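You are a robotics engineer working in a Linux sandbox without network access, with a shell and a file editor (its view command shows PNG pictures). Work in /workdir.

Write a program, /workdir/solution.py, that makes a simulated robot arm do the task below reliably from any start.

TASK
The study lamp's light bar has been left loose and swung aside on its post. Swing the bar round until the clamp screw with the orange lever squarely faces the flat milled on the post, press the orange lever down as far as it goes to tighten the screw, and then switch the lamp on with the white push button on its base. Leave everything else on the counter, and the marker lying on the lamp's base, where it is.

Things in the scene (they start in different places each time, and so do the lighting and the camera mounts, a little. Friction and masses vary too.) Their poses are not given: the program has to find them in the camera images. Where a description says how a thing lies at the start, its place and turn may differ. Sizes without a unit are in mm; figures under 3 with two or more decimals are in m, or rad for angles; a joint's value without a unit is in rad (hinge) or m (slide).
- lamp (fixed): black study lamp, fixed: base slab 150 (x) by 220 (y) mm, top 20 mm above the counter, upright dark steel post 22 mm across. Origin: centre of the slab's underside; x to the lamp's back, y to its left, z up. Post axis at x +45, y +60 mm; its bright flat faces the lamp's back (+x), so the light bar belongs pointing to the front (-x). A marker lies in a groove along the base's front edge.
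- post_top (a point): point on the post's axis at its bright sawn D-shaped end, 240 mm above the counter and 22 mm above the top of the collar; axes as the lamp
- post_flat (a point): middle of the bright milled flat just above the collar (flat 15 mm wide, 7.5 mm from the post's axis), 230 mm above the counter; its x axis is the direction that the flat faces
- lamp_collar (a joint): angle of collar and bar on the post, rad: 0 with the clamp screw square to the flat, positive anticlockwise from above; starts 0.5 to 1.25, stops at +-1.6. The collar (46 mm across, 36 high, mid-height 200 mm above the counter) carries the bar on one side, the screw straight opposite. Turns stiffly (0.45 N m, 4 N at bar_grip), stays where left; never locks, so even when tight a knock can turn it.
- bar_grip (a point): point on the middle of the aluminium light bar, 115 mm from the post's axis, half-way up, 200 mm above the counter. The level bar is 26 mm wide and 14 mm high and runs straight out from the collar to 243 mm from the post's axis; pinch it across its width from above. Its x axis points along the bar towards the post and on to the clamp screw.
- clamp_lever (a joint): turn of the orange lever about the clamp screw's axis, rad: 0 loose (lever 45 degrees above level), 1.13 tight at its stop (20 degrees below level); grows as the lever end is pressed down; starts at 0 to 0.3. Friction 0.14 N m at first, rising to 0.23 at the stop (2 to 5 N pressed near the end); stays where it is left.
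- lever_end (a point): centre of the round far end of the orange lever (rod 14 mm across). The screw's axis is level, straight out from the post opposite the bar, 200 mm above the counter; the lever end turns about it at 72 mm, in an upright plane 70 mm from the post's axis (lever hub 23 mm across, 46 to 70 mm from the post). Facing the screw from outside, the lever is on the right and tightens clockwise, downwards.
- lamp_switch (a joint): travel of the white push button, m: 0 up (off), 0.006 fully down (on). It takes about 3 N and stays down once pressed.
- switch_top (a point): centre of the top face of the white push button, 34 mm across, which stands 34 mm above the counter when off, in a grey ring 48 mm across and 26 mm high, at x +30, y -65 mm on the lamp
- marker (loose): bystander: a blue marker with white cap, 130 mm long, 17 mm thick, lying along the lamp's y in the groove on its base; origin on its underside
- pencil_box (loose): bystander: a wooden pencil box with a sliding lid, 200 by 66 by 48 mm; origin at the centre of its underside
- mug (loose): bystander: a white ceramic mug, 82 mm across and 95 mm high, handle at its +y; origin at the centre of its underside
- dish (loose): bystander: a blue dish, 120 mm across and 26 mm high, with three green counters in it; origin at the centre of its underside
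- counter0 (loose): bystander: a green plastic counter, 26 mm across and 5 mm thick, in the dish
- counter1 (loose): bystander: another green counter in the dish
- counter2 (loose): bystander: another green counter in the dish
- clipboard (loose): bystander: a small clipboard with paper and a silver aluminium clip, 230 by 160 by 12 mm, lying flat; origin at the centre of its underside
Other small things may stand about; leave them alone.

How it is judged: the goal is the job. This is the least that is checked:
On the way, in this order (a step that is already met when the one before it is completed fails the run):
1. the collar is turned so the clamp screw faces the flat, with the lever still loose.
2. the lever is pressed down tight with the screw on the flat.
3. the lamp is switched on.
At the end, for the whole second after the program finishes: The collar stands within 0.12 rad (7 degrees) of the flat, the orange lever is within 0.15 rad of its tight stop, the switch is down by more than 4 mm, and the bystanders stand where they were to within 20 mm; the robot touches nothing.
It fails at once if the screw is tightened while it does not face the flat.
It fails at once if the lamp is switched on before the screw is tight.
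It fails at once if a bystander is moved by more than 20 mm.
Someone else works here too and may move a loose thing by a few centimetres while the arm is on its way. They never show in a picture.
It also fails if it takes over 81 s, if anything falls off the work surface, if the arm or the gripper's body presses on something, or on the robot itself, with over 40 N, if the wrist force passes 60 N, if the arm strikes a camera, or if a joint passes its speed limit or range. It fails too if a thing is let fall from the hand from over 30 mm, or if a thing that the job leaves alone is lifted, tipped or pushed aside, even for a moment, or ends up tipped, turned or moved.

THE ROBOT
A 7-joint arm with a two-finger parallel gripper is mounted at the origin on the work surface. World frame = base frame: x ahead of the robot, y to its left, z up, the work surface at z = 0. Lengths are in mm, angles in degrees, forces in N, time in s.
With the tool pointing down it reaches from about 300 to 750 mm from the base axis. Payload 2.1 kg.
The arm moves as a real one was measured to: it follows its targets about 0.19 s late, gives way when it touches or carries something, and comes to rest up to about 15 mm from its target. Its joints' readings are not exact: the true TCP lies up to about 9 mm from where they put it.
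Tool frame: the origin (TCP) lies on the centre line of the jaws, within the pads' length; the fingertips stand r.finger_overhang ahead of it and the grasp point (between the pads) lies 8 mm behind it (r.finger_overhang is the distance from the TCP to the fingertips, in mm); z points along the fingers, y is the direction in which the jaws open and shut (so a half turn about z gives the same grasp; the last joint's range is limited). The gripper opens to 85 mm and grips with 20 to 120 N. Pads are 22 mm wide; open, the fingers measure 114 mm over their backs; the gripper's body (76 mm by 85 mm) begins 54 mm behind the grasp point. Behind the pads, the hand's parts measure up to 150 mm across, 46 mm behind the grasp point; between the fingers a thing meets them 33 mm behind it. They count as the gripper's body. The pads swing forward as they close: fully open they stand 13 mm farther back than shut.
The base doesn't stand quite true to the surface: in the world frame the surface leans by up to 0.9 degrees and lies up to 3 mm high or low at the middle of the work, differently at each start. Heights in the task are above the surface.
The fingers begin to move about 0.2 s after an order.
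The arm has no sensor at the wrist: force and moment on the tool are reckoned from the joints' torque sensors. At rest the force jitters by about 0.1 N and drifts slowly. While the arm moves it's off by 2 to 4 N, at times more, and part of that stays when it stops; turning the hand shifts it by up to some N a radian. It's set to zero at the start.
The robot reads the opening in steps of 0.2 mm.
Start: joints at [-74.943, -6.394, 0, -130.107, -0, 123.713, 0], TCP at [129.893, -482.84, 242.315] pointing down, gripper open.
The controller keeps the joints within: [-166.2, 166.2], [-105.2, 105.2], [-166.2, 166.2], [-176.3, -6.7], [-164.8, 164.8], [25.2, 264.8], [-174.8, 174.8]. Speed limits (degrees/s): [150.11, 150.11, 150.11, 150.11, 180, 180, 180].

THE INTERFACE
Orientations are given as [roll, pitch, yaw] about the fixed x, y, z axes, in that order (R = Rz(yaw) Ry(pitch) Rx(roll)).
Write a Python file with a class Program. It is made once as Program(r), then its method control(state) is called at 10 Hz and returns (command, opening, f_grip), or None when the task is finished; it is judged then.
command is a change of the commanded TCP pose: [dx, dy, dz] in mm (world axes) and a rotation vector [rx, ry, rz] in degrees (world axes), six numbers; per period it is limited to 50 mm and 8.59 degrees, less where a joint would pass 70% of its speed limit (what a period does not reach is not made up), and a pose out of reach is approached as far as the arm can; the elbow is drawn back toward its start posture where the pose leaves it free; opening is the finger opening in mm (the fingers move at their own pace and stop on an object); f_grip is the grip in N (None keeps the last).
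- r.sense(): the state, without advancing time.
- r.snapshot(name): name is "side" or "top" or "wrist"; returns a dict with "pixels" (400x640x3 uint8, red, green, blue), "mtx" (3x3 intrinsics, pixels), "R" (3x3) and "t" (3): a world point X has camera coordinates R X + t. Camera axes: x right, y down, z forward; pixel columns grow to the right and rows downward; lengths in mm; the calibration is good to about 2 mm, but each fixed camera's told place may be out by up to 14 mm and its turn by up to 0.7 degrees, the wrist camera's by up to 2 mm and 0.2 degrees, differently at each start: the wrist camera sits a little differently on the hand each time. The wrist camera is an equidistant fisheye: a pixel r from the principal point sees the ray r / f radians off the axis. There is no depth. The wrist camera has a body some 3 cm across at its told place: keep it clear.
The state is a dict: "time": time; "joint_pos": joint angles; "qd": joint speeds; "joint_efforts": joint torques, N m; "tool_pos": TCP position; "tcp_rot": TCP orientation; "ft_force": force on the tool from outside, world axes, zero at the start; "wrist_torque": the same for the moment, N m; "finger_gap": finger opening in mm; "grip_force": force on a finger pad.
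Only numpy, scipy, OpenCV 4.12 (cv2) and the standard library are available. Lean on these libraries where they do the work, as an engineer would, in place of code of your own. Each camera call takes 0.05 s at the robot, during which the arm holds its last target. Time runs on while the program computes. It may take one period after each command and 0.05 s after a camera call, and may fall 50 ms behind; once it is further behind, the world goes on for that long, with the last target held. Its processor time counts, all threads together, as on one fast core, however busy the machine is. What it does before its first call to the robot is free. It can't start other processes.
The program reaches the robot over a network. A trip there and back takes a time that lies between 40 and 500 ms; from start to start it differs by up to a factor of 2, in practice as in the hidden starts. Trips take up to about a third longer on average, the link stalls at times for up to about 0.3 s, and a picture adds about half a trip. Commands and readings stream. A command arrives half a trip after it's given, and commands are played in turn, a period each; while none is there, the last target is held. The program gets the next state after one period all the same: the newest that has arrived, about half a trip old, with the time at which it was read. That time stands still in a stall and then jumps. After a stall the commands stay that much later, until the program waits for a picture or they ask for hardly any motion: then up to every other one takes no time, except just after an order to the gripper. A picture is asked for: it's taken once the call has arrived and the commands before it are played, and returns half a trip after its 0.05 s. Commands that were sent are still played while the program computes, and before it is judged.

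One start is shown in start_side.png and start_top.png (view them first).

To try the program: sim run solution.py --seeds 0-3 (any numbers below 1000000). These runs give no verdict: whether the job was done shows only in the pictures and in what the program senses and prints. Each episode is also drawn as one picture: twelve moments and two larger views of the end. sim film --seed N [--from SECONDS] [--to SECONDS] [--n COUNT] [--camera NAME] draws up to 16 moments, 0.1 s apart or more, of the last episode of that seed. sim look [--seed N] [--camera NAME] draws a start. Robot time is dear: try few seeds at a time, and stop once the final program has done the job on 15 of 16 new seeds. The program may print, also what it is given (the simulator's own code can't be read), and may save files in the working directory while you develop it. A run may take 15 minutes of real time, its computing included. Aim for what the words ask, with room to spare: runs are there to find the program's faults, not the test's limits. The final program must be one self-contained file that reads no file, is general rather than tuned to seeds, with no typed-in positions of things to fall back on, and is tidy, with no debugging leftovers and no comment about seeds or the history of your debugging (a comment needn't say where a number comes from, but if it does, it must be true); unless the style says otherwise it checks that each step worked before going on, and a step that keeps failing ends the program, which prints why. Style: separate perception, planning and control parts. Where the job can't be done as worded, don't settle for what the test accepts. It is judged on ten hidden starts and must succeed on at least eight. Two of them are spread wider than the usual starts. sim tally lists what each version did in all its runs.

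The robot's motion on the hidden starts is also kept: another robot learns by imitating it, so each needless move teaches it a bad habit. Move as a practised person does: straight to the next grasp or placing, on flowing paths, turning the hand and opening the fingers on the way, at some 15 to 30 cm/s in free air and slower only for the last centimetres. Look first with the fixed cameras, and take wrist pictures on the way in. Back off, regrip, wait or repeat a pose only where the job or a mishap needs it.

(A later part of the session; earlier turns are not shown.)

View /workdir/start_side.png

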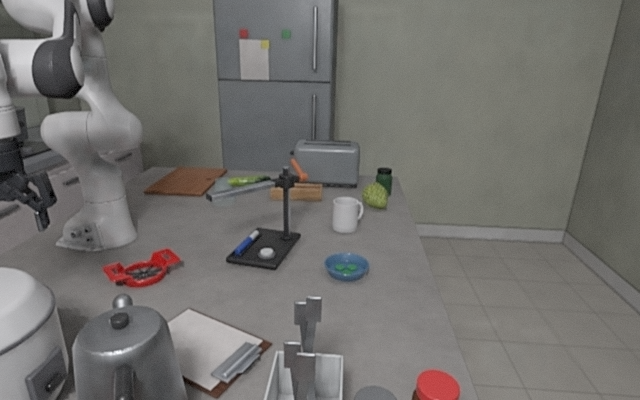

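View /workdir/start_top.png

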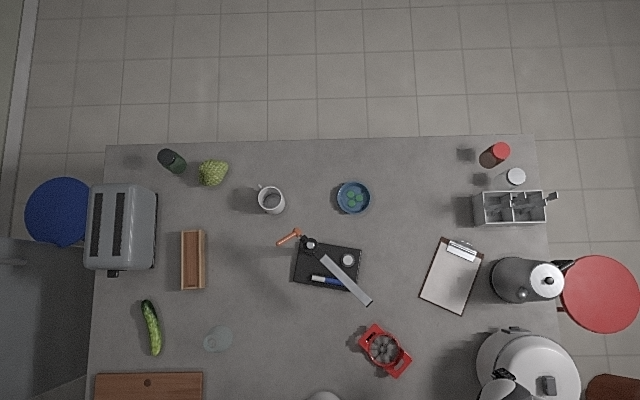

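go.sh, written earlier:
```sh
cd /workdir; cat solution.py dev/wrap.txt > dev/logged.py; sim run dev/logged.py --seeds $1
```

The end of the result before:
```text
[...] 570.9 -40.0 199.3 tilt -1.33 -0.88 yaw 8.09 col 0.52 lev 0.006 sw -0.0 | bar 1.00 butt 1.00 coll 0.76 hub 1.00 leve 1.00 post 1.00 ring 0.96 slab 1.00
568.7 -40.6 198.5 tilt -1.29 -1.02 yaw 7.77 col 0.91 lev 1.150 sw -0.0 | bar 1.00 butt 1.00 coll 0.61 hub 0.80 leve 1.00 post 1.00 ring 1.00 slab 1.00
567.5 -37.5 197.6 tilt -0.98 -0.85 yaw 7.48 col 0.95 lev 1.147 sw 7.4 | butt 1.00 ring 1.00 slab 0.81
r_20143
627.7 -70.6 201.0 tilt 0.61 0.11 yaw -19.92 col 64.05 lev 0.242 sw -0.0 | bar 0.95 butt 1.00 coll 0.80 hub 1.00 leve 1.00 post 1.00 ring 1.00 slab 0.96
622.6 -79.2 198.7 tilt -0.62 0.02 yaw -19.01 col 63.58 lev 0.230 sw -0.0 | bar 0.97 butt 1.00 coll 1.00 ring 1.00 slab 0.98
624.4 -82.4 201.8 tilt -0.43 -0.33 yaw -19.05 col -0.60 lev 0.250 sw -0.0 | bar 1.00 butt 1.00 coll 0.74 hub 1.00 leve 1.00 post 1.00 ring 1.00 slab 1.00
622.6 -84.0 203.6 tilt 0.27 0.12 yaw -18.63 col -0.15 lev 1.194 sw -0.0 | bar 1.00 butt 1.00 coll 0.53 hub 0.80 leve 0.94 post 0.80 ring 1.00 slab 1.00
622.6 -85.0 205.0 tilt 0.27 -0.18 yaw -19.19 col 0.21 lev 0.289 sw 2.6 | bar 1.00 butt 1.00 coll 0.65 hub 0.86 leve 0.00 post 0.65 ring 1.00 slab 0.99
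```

```bash
cd /workdir; export OPENBLAS_NUM_THREADS=1; PYTHONPATH=dev python3 - <<'E'
from ed import *
between('''    yield edge("button"''',"def rod_edges",'''    for part, frame, noise, top, radius in (("button", BUTTON, 0.5, BUTTON_TOP, BUTTON_RADIUS),
                                            ("ring", BASE, 0.8, RING_TOP, RING_RADIUS)):
        yield edge(part, frame, BRIGHT, noise, top + (radius - BEVEL) * circle, top)


''')
save()
E
python3 dev/replay.py r_66557 r_83026 r_36751 r_20143 | cut -c1-85; for s in 109 81 60; do bash dev/go.sh $s; done
```

```text
r_66557
644.4 105.4 198.2 tilt 0.45 -0.47 yaw -25.22 col 70.08 lev 0.200 sw -0.0 | bar 0.98 b
647.0 93.6 202.9 tilt -1.16 -0.57 yaw -25.33 col 70.13 lev 0.194 sw -0.0 | bar 1.00 c
648.0 89.8 204.3 tilt -0.53 -1.34 yaw -25.08 col -0.06 lev 0.165 sw -0.0 | bar 1.00 b
644.7 87.5 202.1 tilt -0.51 -1.45 yaw -25.51 col 0.47 lev 1.156 sw -0.0 | bar 1.00 bu
643.8 91.7 202.6 tilt -0.47 -1.25 yaw -25.96 col 0.34 lev 1.153 sw 4.8 | butt 1.00 ri
r_83026
619.8 82.6 199.2 tilt 0.63 -0.56 yaw -38.59 col 42.51 lev 0.196 sw -0.0 | bar 0.97 bu
616.5 60.9 198.5 tilt -0.29 -0.69 yaw -39.11 col 42.33 lev 0.192 sw -0.0 | bar 1.00 b
616.0 57.1 198.1 tilt -0.22 -1.08 yaw -39.08 col -0.40 lev 0.207 sw -0.0 | bar 1.00 b
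611.2 56.8 198.0 tilt -0.09 -1.15 yaw -39.04 col -0.29 lev 1.159 sw -0.0 | bar 1.00 b
612.1 61.4 198.6 tilt -0.30 -0.95 yaw -39.68 col -0.10 lev 1.157 sw 3.7 | butt 1.00 r
r_36751
564.6 -41.5 201.5 tilt -0.59 0.09 yaw 8.07 col 46.03 lev 0.077 sw -0.0 | bar 1.00 but
568.1 -38.4 197.8 tilt -1.46 -0.74 yaw 7.70 col 46.48 lev 0.084 sw -0.0 | bar 1.00 bu
570.8 -39.9 199.2 tilt -1.34 -0.87 yaw 8.11 col 0.58 lev 0.003 sw -0.0 | bar 1.00 but
568.7 -40.6 198.7 tilt -1.30 -1.02 yaw 7.73 col 0.97 lev 1.153 sw -0.0 | bar 1.00 but
566.7 -36.6 198.5 tilt -1.29 -0.95 yaw 7.36 col 0.95 lev 1.147 sw 4.9 | butt 1.00 rin
r_20143
627.8 -70.6 201.0 tilt 0.53 0.10 yaw -19.91 col 64.03 lev 0.248 sw -0.0 | bar 0.95 bu
622.6 -79.2 198.7 tilt -0.67 0.01 yaw -18.88 col 63.44 lev 0.230 sw -0.0 | bar 0.97 b
624.4 -82.4 201.7 tilt -0.34 -0.36 yaw -19.01 col -0.62 lev 0.248 sw -0.0 | bar 1.00 
622.5 -83.7 203.0 tilt -0.02 -0.35 yaw -19.30 col 0.42 lev 1.195 sw -0.0 | bar 1.00 b
622.6 -85.0 205.3 tilt 0.30 -0.20 yaw -19.12 col 0.15 lev 0.291 sw -1.7 | bar 1.00 bu
seed 109: ran (18.61 s, 0.55 s of it while the program computed)
  peaks (forces smoothed over 0.04 s; joint_speed as a share of its limit): {'wrist_N': 17.02, 'joint_speed': 0.38}
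  printed:
    667.5 -12.9 200.8 tilt -0.63 0.14 yaw -26.88 col 53.67 lev 0.091 sw -0.0 | bar 1.00 butt 1.00 coll 0.84 hub 1.00 leve 1.00 post 1.00 ring 0.81 slab 0.95
    674.6 -2.1 198.8 tilt -1.42 0.17 yaw -27.05 col 53.81 lev 0.091 sw -0.0 | bar 1.00 butt 1.00 coll 0.80 ring 0.95 slab 1.00
    676.6 -2.5 201.4 tilt -1.25 -0.61 yaw -27.09 col 0.25 lev 0.044 sw -0.0 | bar 1.00 butt 1.00 coll 0.76 hub 1.00 leve 1.00 post 1.00 ring 0.92 slab 0.97
    674.7 -3.6 200.9 tilt -1.51 -0.88 yaw -27.78 col 1.40 lev 1.164 sw -0.0 | bar 1.00 butt 1.00 coll 0.53 hub 0.70 leve 1.00 post 1.00 ring 1.00 slab 1.00
    673.6 -0.7 201.0 tilt -1.37 -0.78 yaw -28.25 col 1.40 lev 1.164 sw 5.1 | butt 1.00 ring 1.00 slab 0.69
    Done: collar +1.4 degrees from the flat, lever at 1.16 rad, button down 5.1 mm.
    r_5958
seed 109 drawn, picture: /workdir/pics/film_8_109.png
1 run
seed 81: ran (17.49 s, 0.62 s of it while the program computed)
  peaks (forces smoothed over 0.04 s; joint_speed as a share of its limit): {'wrist_N': 13.92, 'joint_speed': 0.3}
  printed:
    432.8 67.3 200.6 tilt -0.29 -0.25 yaw 31.12 col 47.76 lev 0.240 sw -0.0 | bar 1.00 butt 1.00 coll 0.90 hub 1.00 leve 1.00 post 1.00 ring 1.00 slab 0.95
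    451.4 58.7 196.1 tilt -1.03 -0.95 yaw 31.28 col 47.65 lev 0.240 sw -0.0 | bar 1.00 butt 1.00 coll 1.00 ring 0.71 slab 1.00
    453.9 59.3 197.9 tilt -0.75 -1.06 yaw 31.22 col 0.62 lev 0.142 sw -0.0 | bar 1.00 butt 1.00 coll 0.62 hub 1.00 leve 1.00 post 1.00 ring 1.00 slab 0.92
    452.8 58.7 198.2 tilt -0.81 -1.15 yaw 30.98 col 1.16 lev 1.145 sw -0.0 | bar 1.00 butt 1.00 coll 0.47 hub 0.70 leve 1.00 post 1.00 ring 1.00 slab 0.97
    450.5 61.0 198.3 tilt -0.66 -1.02 yaw 30.80 col 1.16 lev 1.145 sw 5.6 | butt 1.00 ring 1.00 slab 0.51
    Done: collar +1.2 degrees from the flat, lever at 1.14 rad, button down 5.6 mm.
    r_1970
seed 81 drawn, picture: /workdir/pics/film_9_81.png
1 run
seed 60: ran (18.57 s, 0.75 s of it while the program computed)
  peaks (forces smoothed over 0.04 s; joint_speed as a share of its limit): {'wrist_N': 13.48, 'joint_speed': 0.28}
  printed:
    625.4 -50.4 198.7 tilt 0.53 -0.20 yaw 40.79 col 65.09 lev 0.168 sw -0.0 | bar 1.00 butt 1.00 coll 0.95 hub 1.00 leve 1.00 post 1.00 ring 0.91 slab 0.92
    614.3 -55.9 193.5 tilt -0.93 -0.34 yaw 40.63 col 65.15 lev 0.168 sw -0.0 | bar 0.97 butt 1.00 coll 1.00 ring 0.89 slab 0.98
    617.1 -54.6 195.1 tilt -0.51 -0.56 yaw 39.95 col 1.63 lev 0.125 sw -0.0 | bar 1.00 butt 0.96 coll 0.57 hub 1.00 leve 0.82 post 0.80 ring 1.00 slab 1.00
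    615.8 -56.4 196.7 tilt -0.42 -0.52 yaw 39.58 col 2.60 lev 1.148 sw -0.0 | bar 1.00 butt 1.00 coll 0.71 hub 0.70 leve 1.00 post 0.95 ring 1.00 slab 1.00
    612.6 -52.6 197.7 tilt -0.41 -0.68 yaw 39.52 col 2.60 lev 1.148 sw 4.8 | butt 1.00 ring 1.00 slab 0.67
    Done: collar +2.6 degrees from the flat, lever at 1.15 rad, button down 4.8 mm.
    r_79946
seed 60 drawn, picture: /workdir/pics/film_10_60.png
1 run
```

```bash
cd /workdir; export OPENBLAS_NUM_THREADS=1; PYTHONPATH=dev python3 - <<'E'
from ed import *
between('''    for part, frame, noise, top''',"def rod_edges",'''    button_rim = BUTTON_TOP + (BUTTON_RADIUS - BEVEL / 2.0) * circle
    yield edge("button", BUTTON, BRIGHT, 0.5, button_rim, BUTTON_TOP)
    yield edge("ring", BASE, BRIGHT, 0.8, RING_TOP + (RING_RADIUS - BEVEL) * circle, RING_TOP)


''')
save()
E
python3 dev/replay.py r_66557 r_83026 r_36751 r_20143 | cut -c1-80 | awk 'NR%6==0';  python3 dev/replay.py r_5958 r_1970 r_79946 | cut -c1-80| awk 'NR%6==0'; python3 dev/lg.py r_79946 5 20 | awk 'NR%2'; echo;  python3 dev/lg.py r_5958 7 14 | awk 'NR%2'
```

View /workdir/pics/film_10_60.png

View /workdir/dev/v.png

```text
643.8 90.7 201.9 tilt -0.24 -1.33 yaw -25.87 col 0.34 lev 1.153 sw 6.3 | butt 1.
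612.0 60.6 198.2 tilt -0.15 -1.03 yaw -39.61 col -0.10 lev 1.157 sw 5.1 | butt 1
567.3 -37.3 197.9 tilt -1.09 -0.85 yaw 7.46 col 0.95 lev 1.147 sw 6.3 | butt 1.0
622.7 -85.0 205.2 tilt 0.31 -0.16 yaw -19.17 col 0.23 lev 0.290 sw 0.7 | bar 1.0
673.7 -1.4 200.6 tilt -1.20 -0.83 yaw -28.18 col 1.40 lev 1.164 sw 6.3 | butt 1.
451.2 60.6 197.8 tilt -0.49 -0.92 yaw 30.87 col 1.16 lev 1.145 sw 7.2 | butt 1.0
613.2 -52.6 197.3 tilt -0.33 -0.57 yaw 39.62 col 2.60 lev 1.148 sw 6.1 | butt 1.
5.08 2 [ -50.1 -104.2   -5.6] [ -52.1 -102.4   -2.5] 65.8 65.2 [-0.0  6.3 -0.9] 0 59.4 0 qd 7
5.28 2 [ -50.1 -104.2   -5.6] [ -52.4 -102.6   -7.3] 65.8 65.3 [2.7 3.3 1.7] 0 30.6 1 qd 5
5.47 2 [ -55.6 -101.6   -5.6] [ -51.0 -103.3   -6.9] 62.8 65.3 [0.1 6.2 3.3] 0 25.5 45 qd 4
5.67 2 [-69.6 -93.0  -5.7] [ -51.1 -103.4   -6.8] 54.6 65.3 [-0.0  6.2  3.0] 0 25.5 45 qd 4
5.88 2 [-83.3 -81.6  -5.8] [ -51.4 -103.3   -6.8] 45.7 64.8 [0.4 7.4 3.5] 0 25.5 45 qd 6
6.08 2 [-95.1 -68.2  -5.9] [-59.8 -98.9  -6.8] 36.8 60.1 [0.4 7.2 3.7] 0 25.5 46 qd 30
6.28 2 [-104.6  -53.2   -6.1] [-73.4 -89.9  -6.8] 27.9 52.1 [-0.3  7.2  1.7] 0 25.5 47 qd 38
6.47 2 [-111.8  -36.8   -6.4] [-86.6 -78.0  -6.8] 19.1 43.4 [-0.5  6.8  2.0] 0 25.5 48 qd 41
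6.67 2 [-116.3  -19.6   -6.6] [-98.0 -64.0  -6.8] 10.2 34.6 [-0.7  6.5  2.0] 0 25.5 48 qd 43
6.88 2 [-118.0   -3.2   -6.9] [-107.2  -48.3   -6.9] 2.0 25.8 [-1.7  7.0  2.6] 0 25.5 48 qd 45
7.08 2 [-118.0    2.8   -7.0] [-113.8  -31.2   -6.9] -1.0 16.9 [-0.3  6.3  2.0] 0 25.5 48 qd 48
7.28 2 [-118.0    2.8   -7.0] [-117.7  -13.8   -6.9] -1.0 8.3 [-1.1  5.5  2.5] 0 25.5 47 qd 42
7.47 2 [-118.0    2.8   -7.0] [-118.7   -2.6   -6.9] -1.0 2.9 [-0.1  5.4  1.7] 0 25.5 46 qd 17
7.67 2 [-118.0    2.8   -7.0] [-118.8    0.2   -6.9] -1.0 1.5 [0.1 5.8 1.8] 60 25.5 46 qd 2
7.88 2 [-118.0    2.8   -3.7] [-118.8    0.4   -6.9] -1.0 1.3 [-0.5  6.4  1.8] 60 25.5 46 qd 0
8.07 2 [-117.4    2.9   18.2] [-118.8    0.4   -7.0] -1.0 1.3 [ 1.8  4.3 -5.6] 60 25.9 18 qd 2
8.28 2 [-111.6    4.0   62.4] [-119.8    1.0   -8.1] -1.0 0.1 [ 3.3  4.2 -0.9] 60 54.9 0 qd 3
8.47 2 [-82.6   9.6 104.8] [-118.4   -1.0   -1.3] -0.8 -0.2 [ 1.5  4.8 -2.1] 60 60.0 0 qd 7
8.68 2 [-29.6  19.7 105.0] [-114.5   -2.5   31.2] -0.4 -0.3 [ 2.1  4.3 -1.0] 0 60.0 0 qd 32
8.88 2 [ 21.5  29.5 103.6] [-98.9   0.4  83.6] -0.0 -0.3 [ 0.1  3.5 -0.3] 0 60.0 0 qd 29
9.07 2 [ 54.4  35.7 102.7] [-56.3  15.1 110.5] 0.2 0.1 [1.0 4.6 1.6] 0 45.5 0 qd 23
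9.28 2 [ 65.4  37.8 102.4] [ -2.3  31.8 106.5] 0.3 0.5 [ 2.4  4.6 -0.1] 0 15.5 0 qd 31
9.93 3 [66.0 37.8 91.1] [66.4 39.7 98.0] 1.0 0.8 [ 1.7  5.1 -0.5] 0 0.0 0 qd 2
10.13 3 [66.5 37.7 65.6] [66.6 39.5 98.9] 1.6 0.7 [ 1.8  5.1 -0.8] 0 0.0 0 qd 0
10.33 3 [66.3 46.5 55.2] [66.4 39.6 95.9] 1.6 0.7 [1.9 4.9 1.2] 0 0.0 0 qd 4
10.53 3 [66.1 54.1 43.9] [65.7 40.7 77.8] 1.6 0.8 [3.4 3.7 1.6] 0 0.0 0 qd 11
10.73 3 [66.0 59.3 31.4] [66.7 45.1 56.8] 1.6 1.2 [2.7 3.2 1.9] 0 -0.0 1 qd 10
10.93 3 [65.9 61.9 18.0] [67.1 50.9 48.4] 1.6 1.6 [-0.9  4.8  3.8] 0 0.0 2 qd 7
11.13 3 [65.9 62.0  4.5] [67.0 56.4 38.1] 1.6 2.0 [-0.2  4.5  3.6] 0 0.0 2 qd 9
11.33 3 [66.0 60.9 -6.7] [66.8 60.3 25.9] 1.6 2.1 [0.2 3.9 3.4] 0 -0.0 2 qd 11
11.53 3 [ 66.0  60.9 -15.7] [66.7 61.6 16.5] 1.6 2.1 [2.3 4.2 4.8] 0 -0.0 2 qd 9
11.68 3 [ 66.0  60.9 -19.7] [66.7 61.6  9.6] 1.6 2.1 [2.2 4.5 5.2] 0 -0.0 2 qd 7
11.93 3 [66.0 60.7 -8.7] [66.9 60.8  3.0] 1.6 2.0 [-0.9  5.8 11.5] 0 -0.0 6 qd 1
12.13 3 [65.7 56.8 23.9] [66.8 60.7  2.9] 1.6 2.0 [-0.3  6.8 12.4] 0 -0.0 6 qd 1
12.33 3 [63.7 30.7 66.2] [66.9 60.7  3.2] 1.3 2.0 [0.0 6.9 9.8] 0 -0.0 5 qd 1
12.53 3 [ 59.9 -21.8  71.1] [67.2 60.3  5.0] 0.7 2.0 [ 1.5  5.6 -2.7] 0 -0.0 0 qd 3
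12.73 3 [ 56.7 -65.1  66.2] [68.0 49.0 27.7] 0.3 1.4 [ 2.1  4.9 -1.9] 0 0.0 0 qd 29
12.93 3 [ 55.1 -86.5  61.9] [61.8 15.8 68.6] 0.0 0.6 [3.0 6.4 1.1] 0 0.0 0 qd 35
13.13 4 [ 52.4 -90.5  60.6] [ 50.2 -33.9  77.7] -0.0 -0.1 [2.8 3.8 1.0] 0 0.0 0 qd 39
13.84 4 [  33.0 -100.7   53.9] [ 52.9 -90.9  57.7] -0.1 -0.7 [2.0 5.2 0.1] 0 0.0 0 qd 2
14.04 4 [  -2.0 -119.0   31.5] [ 52.9 -91.1  58.3] -0.3 -0.6 [ 2.3  5.3 -0.2] 0 0.0 0 qd 1
14.24 4 [ -17.6 -127.2  -18.2] [ 44.1 -97.1  55.9] -0.4 -0.5 [3.1 4.7 0.0] 0 0.0 0 qd 9
14.44 4 [ -17.6 -127.2  -72.9] [  13.9 -115.3   39.0] -0.4 -0.7 [3.5 4.2 0.8] 0 0.0 0 qd 20
14.64 4 [ -17.6 -127.2 -116.7] [ -16.9 -131.4    0.5] -0.4 -1.1 [0.6 3.4 0.5] 0 0.0 0 qd 31
14.84 4 [ -17.6 -127.2 -137.5] [ -23.0 -129.9  -52.6] -0.4 -1.0 [ 1.6  4.9 -0.0] 0 0.0 0 qd 31
15.04 4 [ -17.6 -127.2 -147.3] [ -22.7 -126.6 -104.2] -0.4 -0.8 [ 2.4  4.3 -0.7] 0 0.0 0 qd 21
15.24 4 [ -17.6 -127.2 -157.0] [ -23.1 -125.9 -136.2] -0.4 -0.7 [ 2.1  4.9 -0.8] 0 0.0 0 qd 9
15.44 4 [ -17.6 -127.2 -166.1] [ -22.8 -126.0 -146.5] -0.4 -0.7 [3.0 4.9 0.0] 0 0.0 0 qd 3
15.64 4 [ -17.6 -127.2 -170.1] [ -22.2 -126.1 -151.6] -0.4 -0.6 [1.9 5.7 3.1] 0 -0.0 1 qd 2
15.84 4 [ -17.6 -127.2 -174.1] [ -22.2 -126.1 -156.4] -0.4 -0.6 [1.9 5.2 3.1] 0 -0.0 1 qd 3
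16.04 4 [ -17.5 -127.2 -162.5] [ -22.1 -126.2 -157.1] -0.4 -0.6 [-0.3  7.4  9.3] 0 -0.0 4 qd 0
16.24 4 [ -14.9 -127.0 -128.1] [ -22.2 -126.2 -157.1] -0.4 -0.6 [0.1 7.0 9.7] 0 -0.0 5 qd 0
16.44 4 [  -8.7 -126.7  -94.2] [ -22.1 -126.2 -156.9] -0.4 -0.6 [0.2 6.9 5.4] 0 -0.0 3 qd 0
16.64 4 [  -5.8 -126.5  -83.0] [ -18.1 -128.6 -150.5] -0.4 -0.5 [ 1.5  4.5 -3.0] 0 0.0 0 qd 6

7.01 2 [-116.9    2.7   -9.6] [-118.2   -4.1   -8.8] -1.7 2.4 [ 1.9 -2.8  1.3] 0 25.5 40 qd 25
7.21 2 [-116.9    2.7   -9.6] [-118.2   -0.2   -8.9] -1.7 0.4 [ 0.4 -1.6  1.1] 60 25.5 40 qd 3
7.41 2 [-116.9    2.7   -6.3] [-118.2    0.1   -8.9] -1.7 0.2 [ 0.4 -1.8  1.6] 60 25.5 40 qd 3
7.61 2 [-116.3    2.8   15.7] [-118.2    0.2   -8.9] -1.7 0.1 [-0.0 -1.7  2.0] 60 25.5 40 qd 3
7.81 2 [-110.8    3.9   60.1] [-118.0   -0.6   -9.9] -1.6 -0.6 [-0.2 -2.6  1.2] 60 47.4 0 qd 3
8.01 2 [-83.3   9.0 104.0] [-115.2    0.3   -6.1] -1.4 -0.9 [-0.2 -2.6 -0.2] 60 60.0 0 qd 8
8.21 2 [-30.3  18.9 104.9] [-111.4    2.2    7.7] -1.0 -0.9 [-0.2 -1.6 -0.6] 0 60.0 0 qd 13
8.41 2 [ 21.1  28.5 103.4] [-106.3    3.4   39.4] -0.6 -1.0 [ 0.7 -1.2 -1.7] 0 60.0 0 qd 28
8.61 2 [ 54.1  34.7 102.5] [-86.9   9.3  91.3] -0.3 -1.4 [-0.3 -1.9  0.1] 0 60.0 0 qd 30
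8.81 2 [ 65.2  36.7 102.2] [-50.2  11.5 113.5] -0.2 -1.5 [ 0.1 -1.7  0.4] 0 39.3 0 qd 32
9.62 3 [68.4 36.8 91.9] [58.3 34.8 97.4] 0.0 -1.1 [-0.6 -1.7  0.7] 0 0.0 0 qd 2
9.82 3 [71.4 36.8 68.4] [58.8 35.3 98.6] 0.3 -1.1 [-0.7 -0.9  0.6] 0 0.0 0 qd 0
10.02 3 [71.5 46.8 59.5] [59.2 34.7 97.3] 0.3 -1.1 [-0.1 -1.0  0.9] 0 0.0 0 qd 2
10.22 3 [71.7 54.9 49.0] [64.4 35.4 84.1] 0.3 -0.9 [ 0.8 -1.2  0.3] 0 0.0 0 qd 13
10.42 3 [71.9 60.9 37.2] [67.5 39.0 62.5] 0.3 -0.5 [ 1.2 -1.4  0.2] 0 0.0 0 qd 7
10.62 3 [72.1 64.5 24.4] [67.4 45.7 55.5] 0.3 0.2 [ 0.7 -3.1  2.9] 0 -0.0 1 qd 4
10.82 3 [72.4 65.8 11.1] [67.4 50.9 48.1] 0.3 0.5 [ 0.6 -3.1  3.2] 0 -0.0 1 qd 5
11.02 3 [72.6 64.3 -1.6] [67.5 56.6 36.5] 0.3 0.6 [ 0.5 -2.7  4.1] 0 -0.0 1 qd 6
11.22 3 [ 72.6  64.3 -11.1] [67.7 60.1 23.5] 0.3 0.6 [-0.0 -3.1  4.1] 0 -0.0 2 qd 6
11.42 3 [ 72.6  64.3 -17.1] [67.9 61.2 11.9] 0.3 0.6 [-1.8 -3.8  6.0] 0 0.0 2 qd 5
11.62 3 [ 72.6  64.3 -21.1] [67.8 60.4  1.7] 0.3 0.6 [-2.1 -3.6  4.9] 0 0.0 2 qd 5
11.82 3 [ 72.6  64.3 -20.1] [68.0 60.3  0.6] 0.3 0.6 [-5.1 -5.0 11.9] 0 0.0 5 qd 1
12.02 3 [72.5 63.1  2.6] [68.0 60.3  0.4] 0.3 0.6 [-5.3 -5.6 13.8] 0 0.0 6 qd 1
12.22 3 [71.1 52.0 46.5] [68.0 60.3  0.3] 0.2 0.6 [-6.3 -6.2 15.2] 0 0.0 7 qd 1
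12.42 3 [65.7  8.1 72.9] [68.1 60.4  1.4] 0.2 0.7 [-3.6 -4.4  6.4] 0 0.0 3 qd 1
12.62 3 [ 59.3 -44.4  70.1] [72.4 60.5 10.3] 0.1 0.4 [-0.9 -0.5 -1.7] 0 0.0 0 qd 14
12.82 3 [ 55.2 -78.0  64.8] [73.2 41.8 46.0] 0.0 -0.1 [ 0.6  0.3 -0.0] 0 0.0 0 qd 40
13.02 3 [ 53.8 -89.1  62.4] [ 69.4 -11.1  70.7] 0.0 -0.5 [ 0.8 -1.5 -0.3] 0 0.0 0 qd 31
13.70 4 [ 44.3 -94.7  59.3] [ 61.5 -91.8  59.2] -0.1 -0.7 [ 0.8 -1.9  1.3] 0 0.0 0 qd 0
13.90 4 [  17.1 -110.9   46.1] [ 61.4 -91.7  59.2] -0.4 -0.7 [ 0.8 -1.9  1.4] 0 0.0 0 qd 0
```

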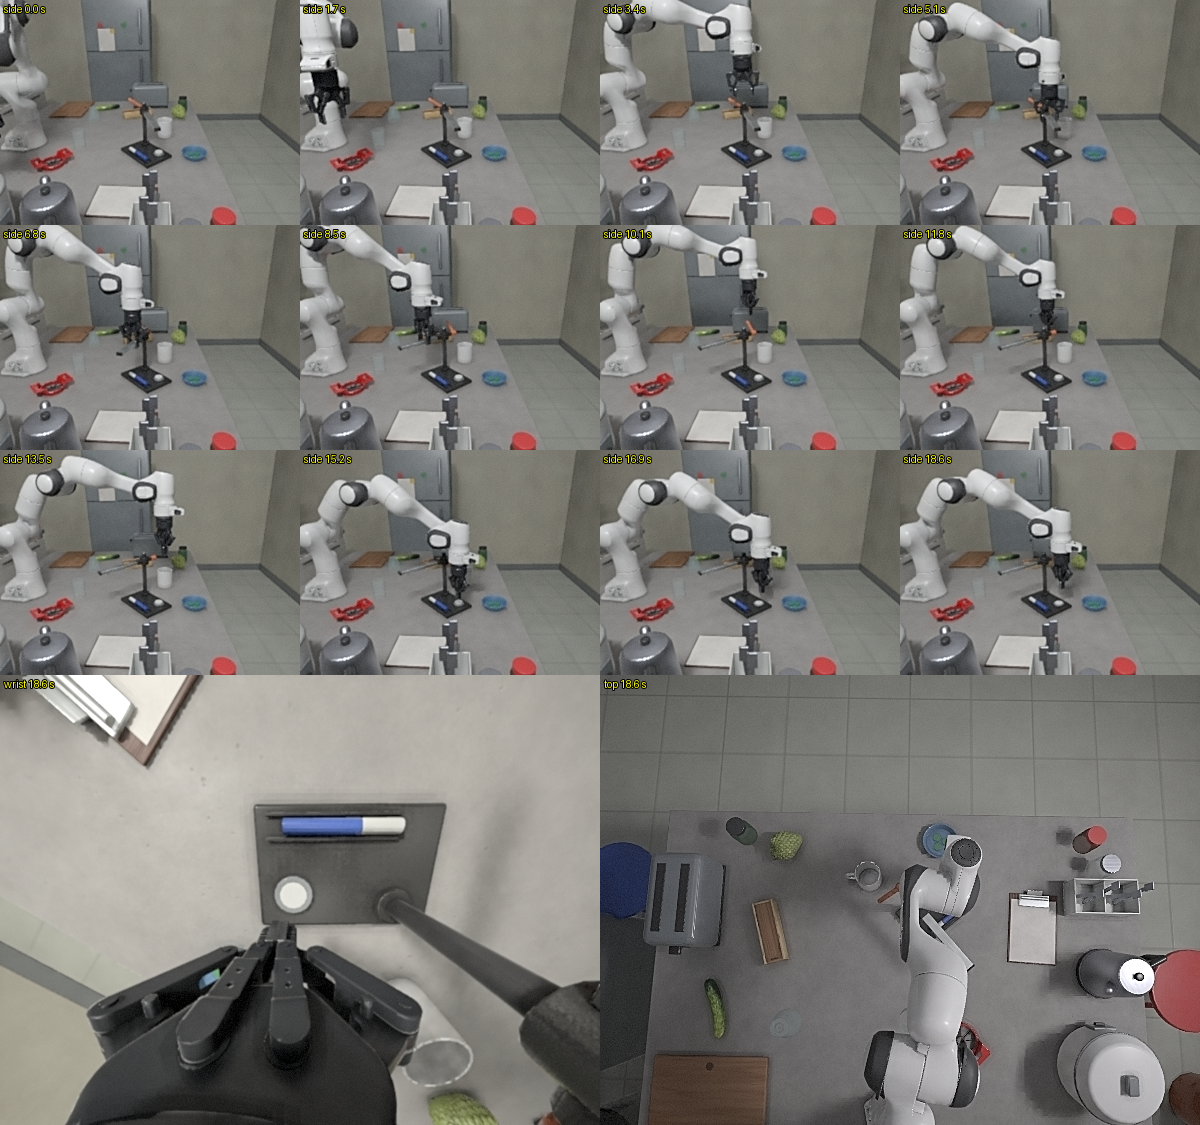

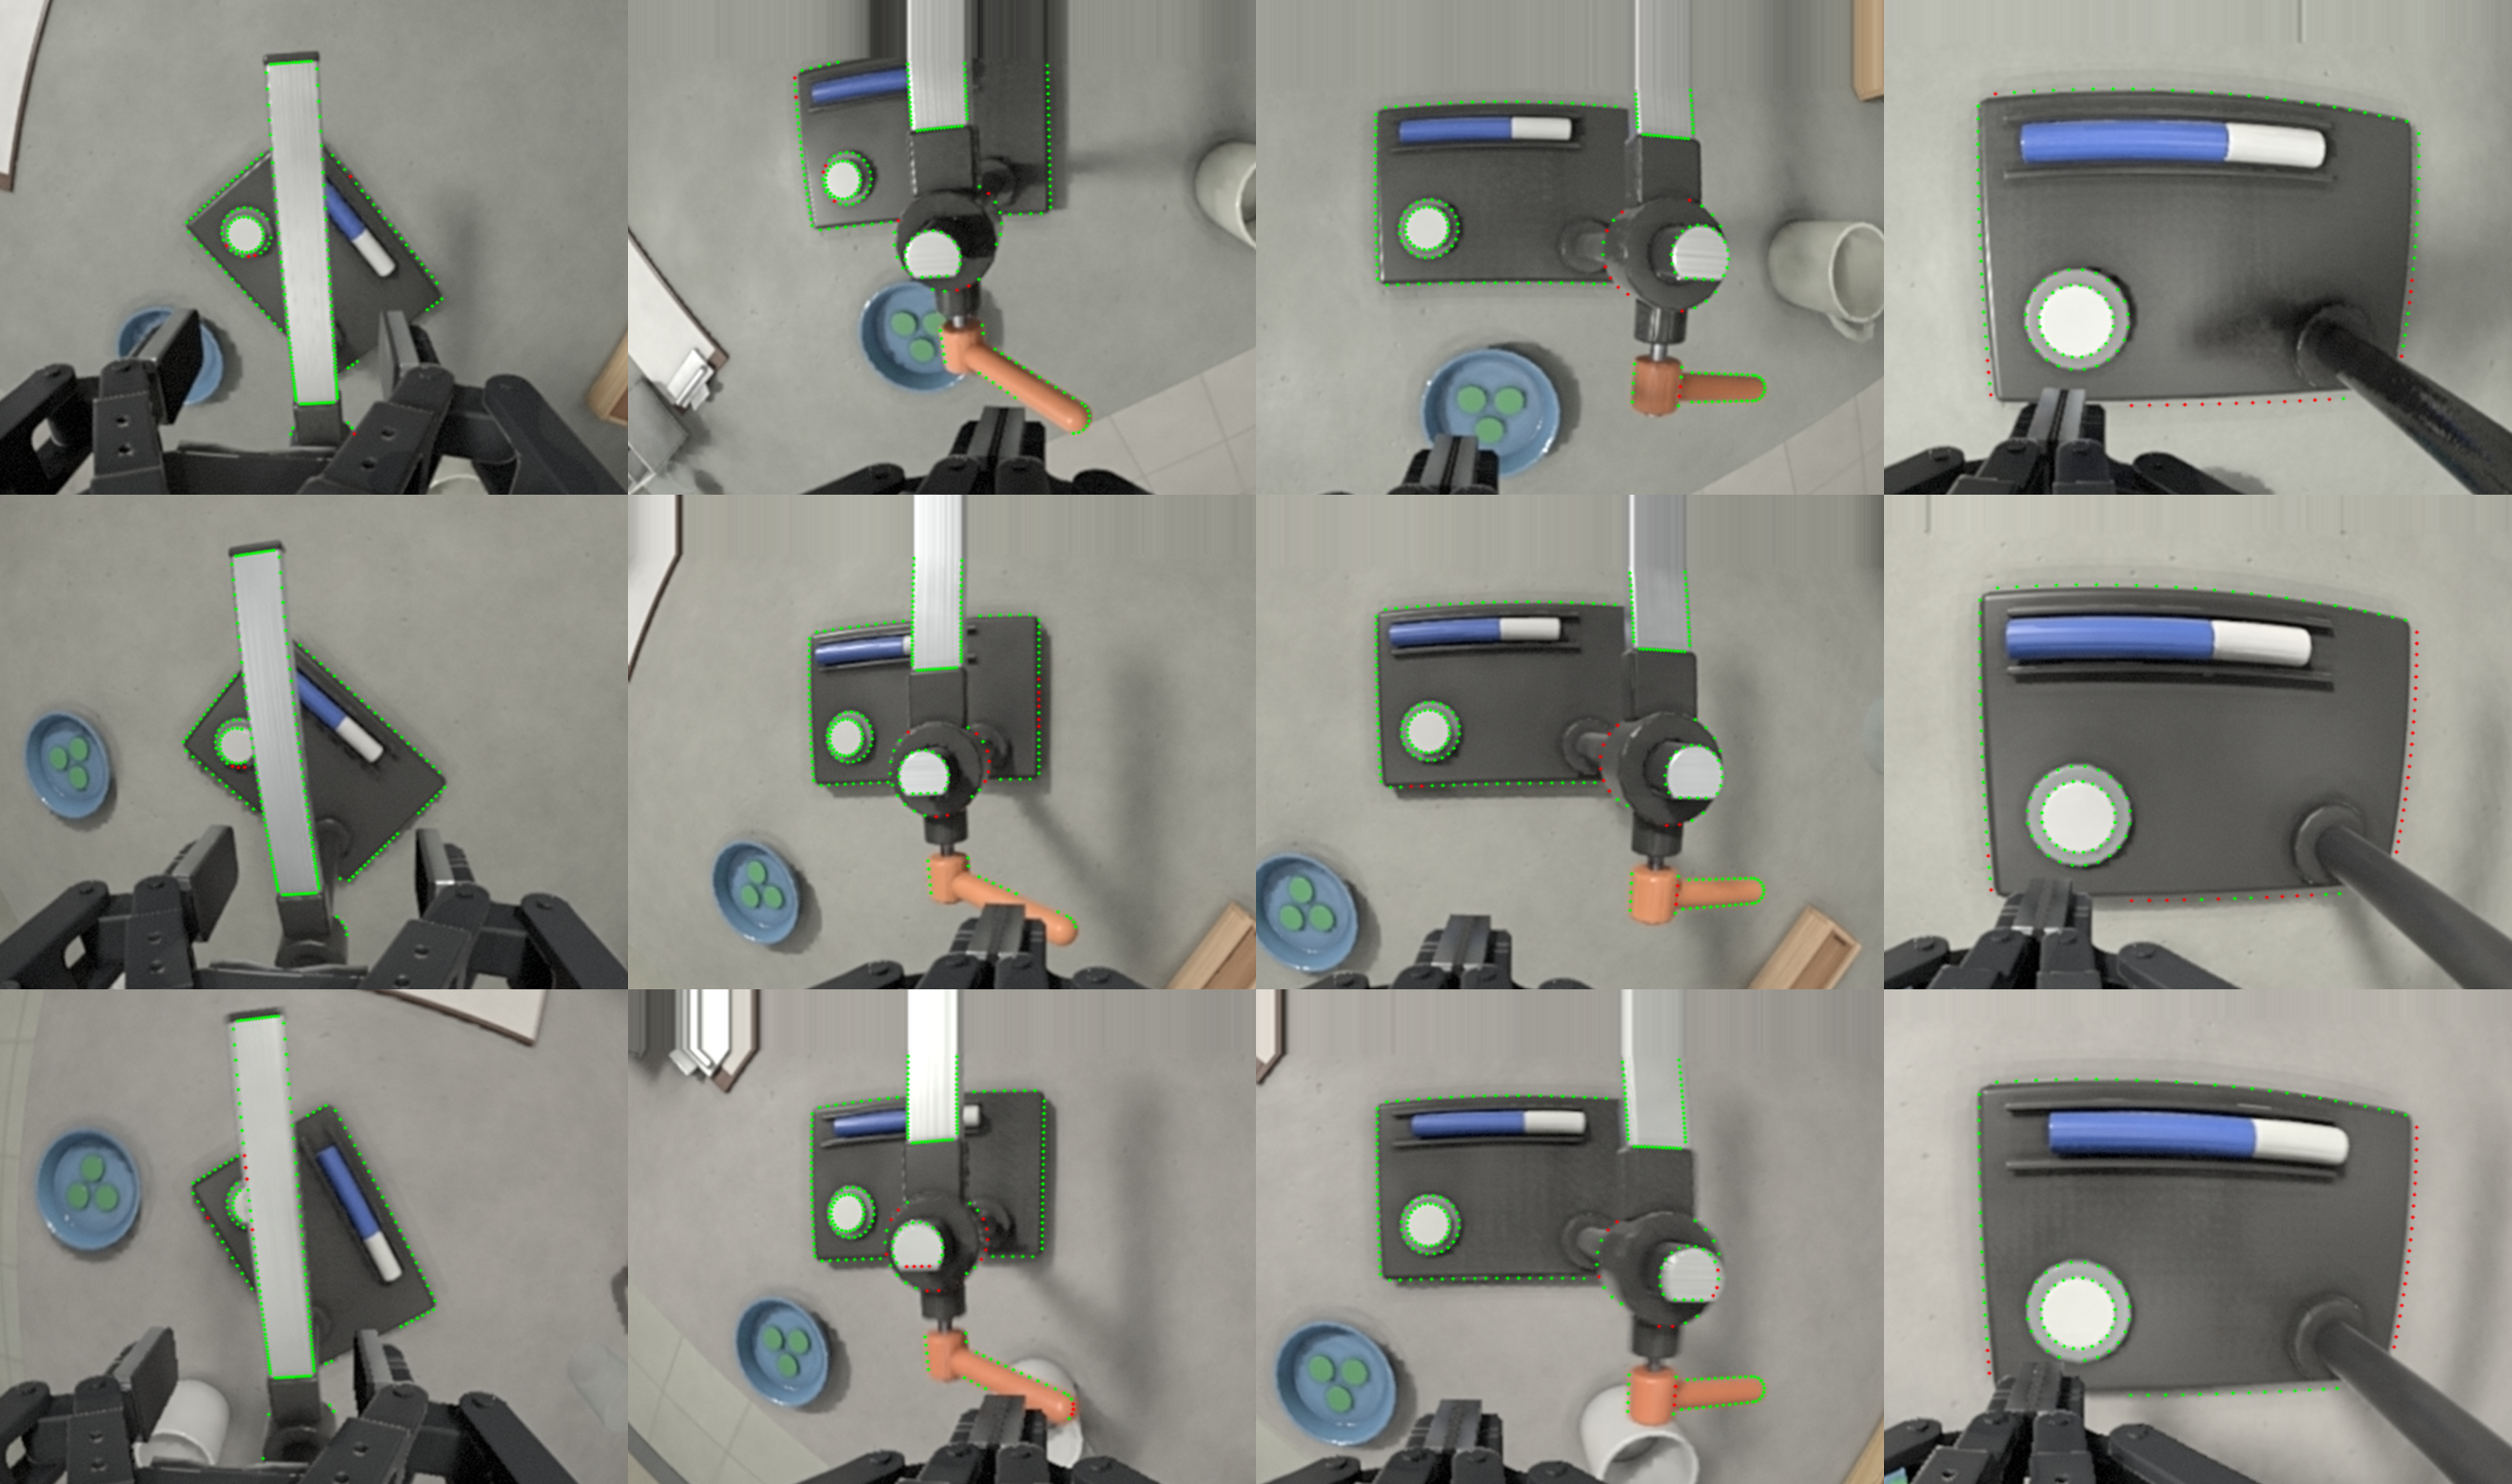

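```bash
cd /workdir; export OPENBLAS_NUM_THREADS=1; PYTHONPATH=dev python3 - <<'E'
from ed import *
rep("def bar_edges():","def bar_edges(eye):")
rep("*bar_edges(),","*bar_edges(eyes[COLLAR]),")
rep('''        yield edge("bar", COLLAR, BRIGHT, 1.0, spine''','''        noise = 3.0 if eye @ out > 2.0 * BAR_HALF_WIDTH else 1.0  # a side wall in view doubles it
        yield edge("bar", COLLAR, BRIGHT, noise, spine''')
rep("# a side wall in view doubles it","# a wall in view blurs the edge")
rep("SWING_LEAD = 0.03 ","SWING_LEAD = 0.035 ")
rep("BUTTON_FORCE = 10.0, 6.0","BUTTON_FORCE = 10.0, 7.0")
save()
E
python3 dev/replay.py r_66557 r_83026 r_36751 r_20143 r_5958 r_1970 r_79946 | cut -c1-75
bash dev/go.sh 13
cat solution.py dev/wrap.txt > dev/faults.py; cat >> dev/faults.py <<'E'

def _once(cls,name,change):
    orig=getattr(cls,name); n=[0]
    def f(self,*a):
        n[0]+=1
        return change(self,orig,*a) if n[0]==1 else orig(self,*a)
    setattr(cls,name,f)
def _short_swing(self,orig):
    l=self.lamp; self.lamp=l._replace(yaw=l.yaw+.2,collar=l.collar-.2)
    yield from orig(self)
    self.lamp=self.lamp._replace(yaw=l.yaw)
_once(_Base,'swing_bar',_short_swing)
_once(Planner,'press_lever',lambda s,o,*a:o(s,*a)[:9])
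_once(Planner,'press_button',lambda s,o,st,l:o(s,st,l._replace(z=l.z+45)))
E
sim run dev/faults.py --seeds 50
```

```text
r_66557
644.5 105.3 198.1 tilt 0.53 -0.55 yaw -25.55 col 70.18 lev 0.200 sw -0.0 | 
646.8 94.0 203.1 tilt -1.36 -0.68 yaw -25.46 col 70.16 lev 0.194 sw -0.0 | 
647.9 89.7 204.1 tilt -0.57 -1.38 yaw -25.14 col -0.03 lev 0.168 sw -0.0 | 
644.7 87.5 202.1 tilt -0.47 -1.47 yaw -25.51 col 0.46 lev 1.156 sw -0.0 | b
643.8 90.7 201.9 tilt -0.24 -1.33 yaw -25.87 col 0.34 lev 1.153 sw 6.3 | bu
r_83026
619.5 83.0 199.1 tilt 0.64 -0.60 yaw -38.28 col 42.00 lev 0.191 sw -0.0 | b
616.6 59.9 198.5 tilt 0.01 -0.72 yaw -39.04 col 42.06 lev 0.192 sw -0.0 | b
616.1 57.1 198.3 tilt -0.25 -1.00 yaw -39.07 col -0.37 lev 0.208 sw -0.0 | 
611.2 56.8 198.1 tilt -0.03 -1.04 yaw -38.90 col -0.43 lev 1.157 sw -0.0 | 
612.0 60.6 198.2 tilt -0.15 -1.03 yaw -39.61 col -0.10 lev 1.157 sw 5.1 | b
r_36751
565.0 -41.7 201.4 tilt -0.63 0.12 yaw 8.02 col 46.02 lev 0.089 sw -0.0 | ba
567.9 -38.3 197.9 tilt -1.48 -0.83 yaw 7.76 col 46.44 lev 0.084 sw -0.0 | b
570.9 -40.0 199.2 tilt -1.35 -0.87 yaw 8.06 col 0.61 lev 0.003 sw -0.0 | ba
568.7 -40.5 198.5 tilt -1.31 -1.01 yaw 7.79 col 0.90 lev 1.151 sw -0.0 | ba
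567.3 -37.3 197.9 tilt -1.09 -0.85 yaw 7.46 col 0.95 lev 1.147 sw 6.3 | but
r_20143
628.0 -70.9 200.9 tilt 0.62 0.12 yaw -20.00 col 64.28 lev 0.246 sw -0.0 | b
622.3 -78.9 198.7 tilt -0.76 -0.09 yaw -18.99 col 63.71 lev 0.230 sw -0.0 |
624.4 -82.4 201.9 tilt -0.43 -0.33 yaw -19.04 col -0.59 lev 0.249 sw -0.0 |
622.6 -84.5 204.3 tilt 0.46 0.14 yaw -18.62 col 0.11 lev 1.201 sw -0.0 | ba
622.5 -85.4 205.4 tilt 0.44 -0.23 yaw -19.18 col 0.62 lev 0.293 sw 0.5 | ba
r_5958
667.6 -13.1 200.6 tilt -0.76 0.18 yaw -26.91 col 53.68 lev 0.093 sw -0.0 | 
674.5 -2.0 198.8 tilt -1.27 0.26 yaw -26.73 col 53.51 lev 0.091 sw -0.0 | b
676.5 -2.5 201.5 tilt -1.25 -0.60 yaw -27.06 col 0.13 lev 0.048 sw -0.0 | b
674.7 -3.7 200.9 tilt -1.53 -0.91 yaw -27.81 col 1.44 lev 1.163 sw -0.0 | b
673.7 -1.4 200.6 tilt -1.20 -0.83 yaw -28.18 col 1.40 lev 1.164 sw 6.3 | bu
r_1970
432.8 67.2 200.6 tilt -0.30 -0.29 yaw 31.02 col 47.82 lev 0.243 sw -0.0 | b
451.1 58.8 196.2 tilt -1.06 -1.02 yaw 31.14 col 47.76 lev 0.240 sw -0.0 | b
453.9 59.4 198.2 tilt -0.80 -1.08 yaw 31.21 col 0.50 lev 0.144 sw -0.0 | ba
452.8 58.7 198.3 tilt -0.77 -1.12 yaw 30.97 col 1.26 lev 1.143 sw -0.0 | ba
451.2 60.6 197.8 tilt -0.49 -0.92 yaw 30.87 col 1.16 lev 1.145 sw 7.2 | but
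r_79946
625.6 -50.4 198.6 tilt 0.54 -0.19 yaw 40.57 col 65.31 lev 0.164 sw -0.0 | b
614.3 -55.9 193.5 tilt -0.93 -0.31 yaw 40.50 col 65.25 lev 0.168 sw -0.0 | 
617.1 -54.4 195.4 tilt -0.58 -0.54 yaw 39.94 col 1.63 lev 0.128 sw -0.0 | b
615.5 -56.2 196.4 tilt -0.59 -0.49 yaw 39.85 col 1.75 lev 1.142 sw -0.0 | b
613.2 -52.6 197.3 tilt -0.33 -0.57 yaw 39.62 col 2.60 lev 1.148 sw 6.1 | bu
seed 13: ran (18.58 s, 0.51 s of it while the program computed)
  peaks (forces smoothed over 0.04 s; joint_speed as a share of its limit): {'wrist_N': 12.47, 'joint_speed': 0.35}
  printed:
    515.1 261.5 201.4 tilt 0.10 0.02 yaw 25.66 col 59.93 lev 0.177 sw 0.0 | bar 1.00 butt 1.00 coll 0.83 hub 1.00 leve 1.00 post 1.00 ring 1.00 slab 0.97
    508.9 245.0 199.2 tilt -0.48 0.21 yaw 25.67 col 59.88 lev 0.177 sw -0.0 | bar 1.00 butt 1.00 coll 1.00 ring 0.80 slab 1.00
    511.6 245.7 201.0 tilt -0.16 0.02 yaw 25.68 col -0.16 lev 0.131 sw -0.0 | bar 1.00 butt 1.00 coll 0.67 hub 1.00 leve 1.00 post 1.00 ring 1.00 slab 1.00
    510.2 244.2 200.9 tilt -0.09 -0.00 yaw 25.48 col 0.53 lev 1.178 sw -0.0 | bar 1.00 butt 1.00 coll 0.56 hub 0.70 leve 0.94 post 0.95 ring 1.00 slab 0.98
    508.1 246.0 200.7 tilt 0.17 0.24 yaw 25.22 col 0.53 lev 1.178 sw 6.2 | butt 1.00 ring 1.00 slab 0.63
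    Done: collar +0.5 degrees from the flat, lever at 1.18 rad, button down 6.2 mm.
    r_40788
seed 13 drawn, picture: /workdir/pics/film_11_13.png
1 run
seed 50: ran (33.22 s, 0.81 s of it while the program computed)
  peaks (forces smoothed over 0.04 s; joint_speed as a share of its limit): {'wrist_N': 12.45, 'joint_speed': 0.39}
  printed:
    562.5 201.1 199.7 tilt 0.20 0.43 yaw 21.67 col 39.60 lev 0.220 sw -0.0 | bar 1.00 butt 1.00 coll 0.95 hub 1.00 leve 0.94 post 1.00 ring 1.00 slab 1.00
    578.8 206.7 198.3 tilt -0.20 -0.50 yaw 21.69 col 39.66 lev 0.220 sw -0.0 | bar 1.00 butt 1.00 coll 1.00 ring 0.92 slab 1.00
    582.4 206.1 198.4 tilt -0.23 -0.33 yaw 21.92 col 11.08 lev 0.178 sw -0.0 | bar 1.00 butt 1.00 coll 0.48 hub 1.00 leve 0.97 post 1.00 ring 1.00 slab 0.96
    579.8 205.2 198.2 tilt -0.12 0.07 yaw 22.28 col 10.57 lev 0.178 sw -0.0 | bar 1.00 butt 1.00 coll 0.80 post 1.00 ring 0.96 slab 1.00
    582.3 206.0 198.7 tilt -0.29 -0.18 yaw 22.24 col 1.74 lev 0.170 sw -0.0 | bar 1.00 butt 1.00 coll 0.50 hub 1.00 leve 1.00 post 1.00 ring 1.00 slab 0.92
    580.4 203.8 198.5 tilt -0.18 -0.09 yaw 22.11 col 1.93 lev 0.757 sw -0.0 | bar 1.00 butt 1.00 coll 0.67 hub 0.88 leve 1.00 post 1.00 ring 1.00 slab 0.95
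    581.3 205.7 199.3 tilt -0.30 -0.14 yaw 22.30 col 1.35 lev 0.714 sw -0.0 | bar 1.00 butt 1.00 coll 0.57 hub 1.00 leve 1.00 post 1.00 ring 0.96 slab 0.91
    580.3 203.7 198.5 tilt -0.22 -0.01 yaw 22.18 col 1.88 lev 1.149 sw -0.0 | bar 1.00 butt 1.00 coll 0.61 hub 0.90 leve 1.00 post 1.00 ring 1.00 slab 0.82
    577.6 207.8 199.1 tilt -0.17 0.08 yaw 21.90 col 1.88 lev 1.149 sw 0.1 | butt 1.00 ring 1.00 slab 0.52
    577.9 207.4 198.8 tilt -0.03 0.13 yaw 21.93 col 1.88 lev 1.149 sw 6.4 | butt 1.00 ring 1.00 slab 0.59
    Done: collar +1.9 degrees from the flat, lever at 1.15 rad, button down 6.4 mm.
    r_93384
seed 50 drawn, picture: /workdir/pics/film_12_50.png
1 run
```

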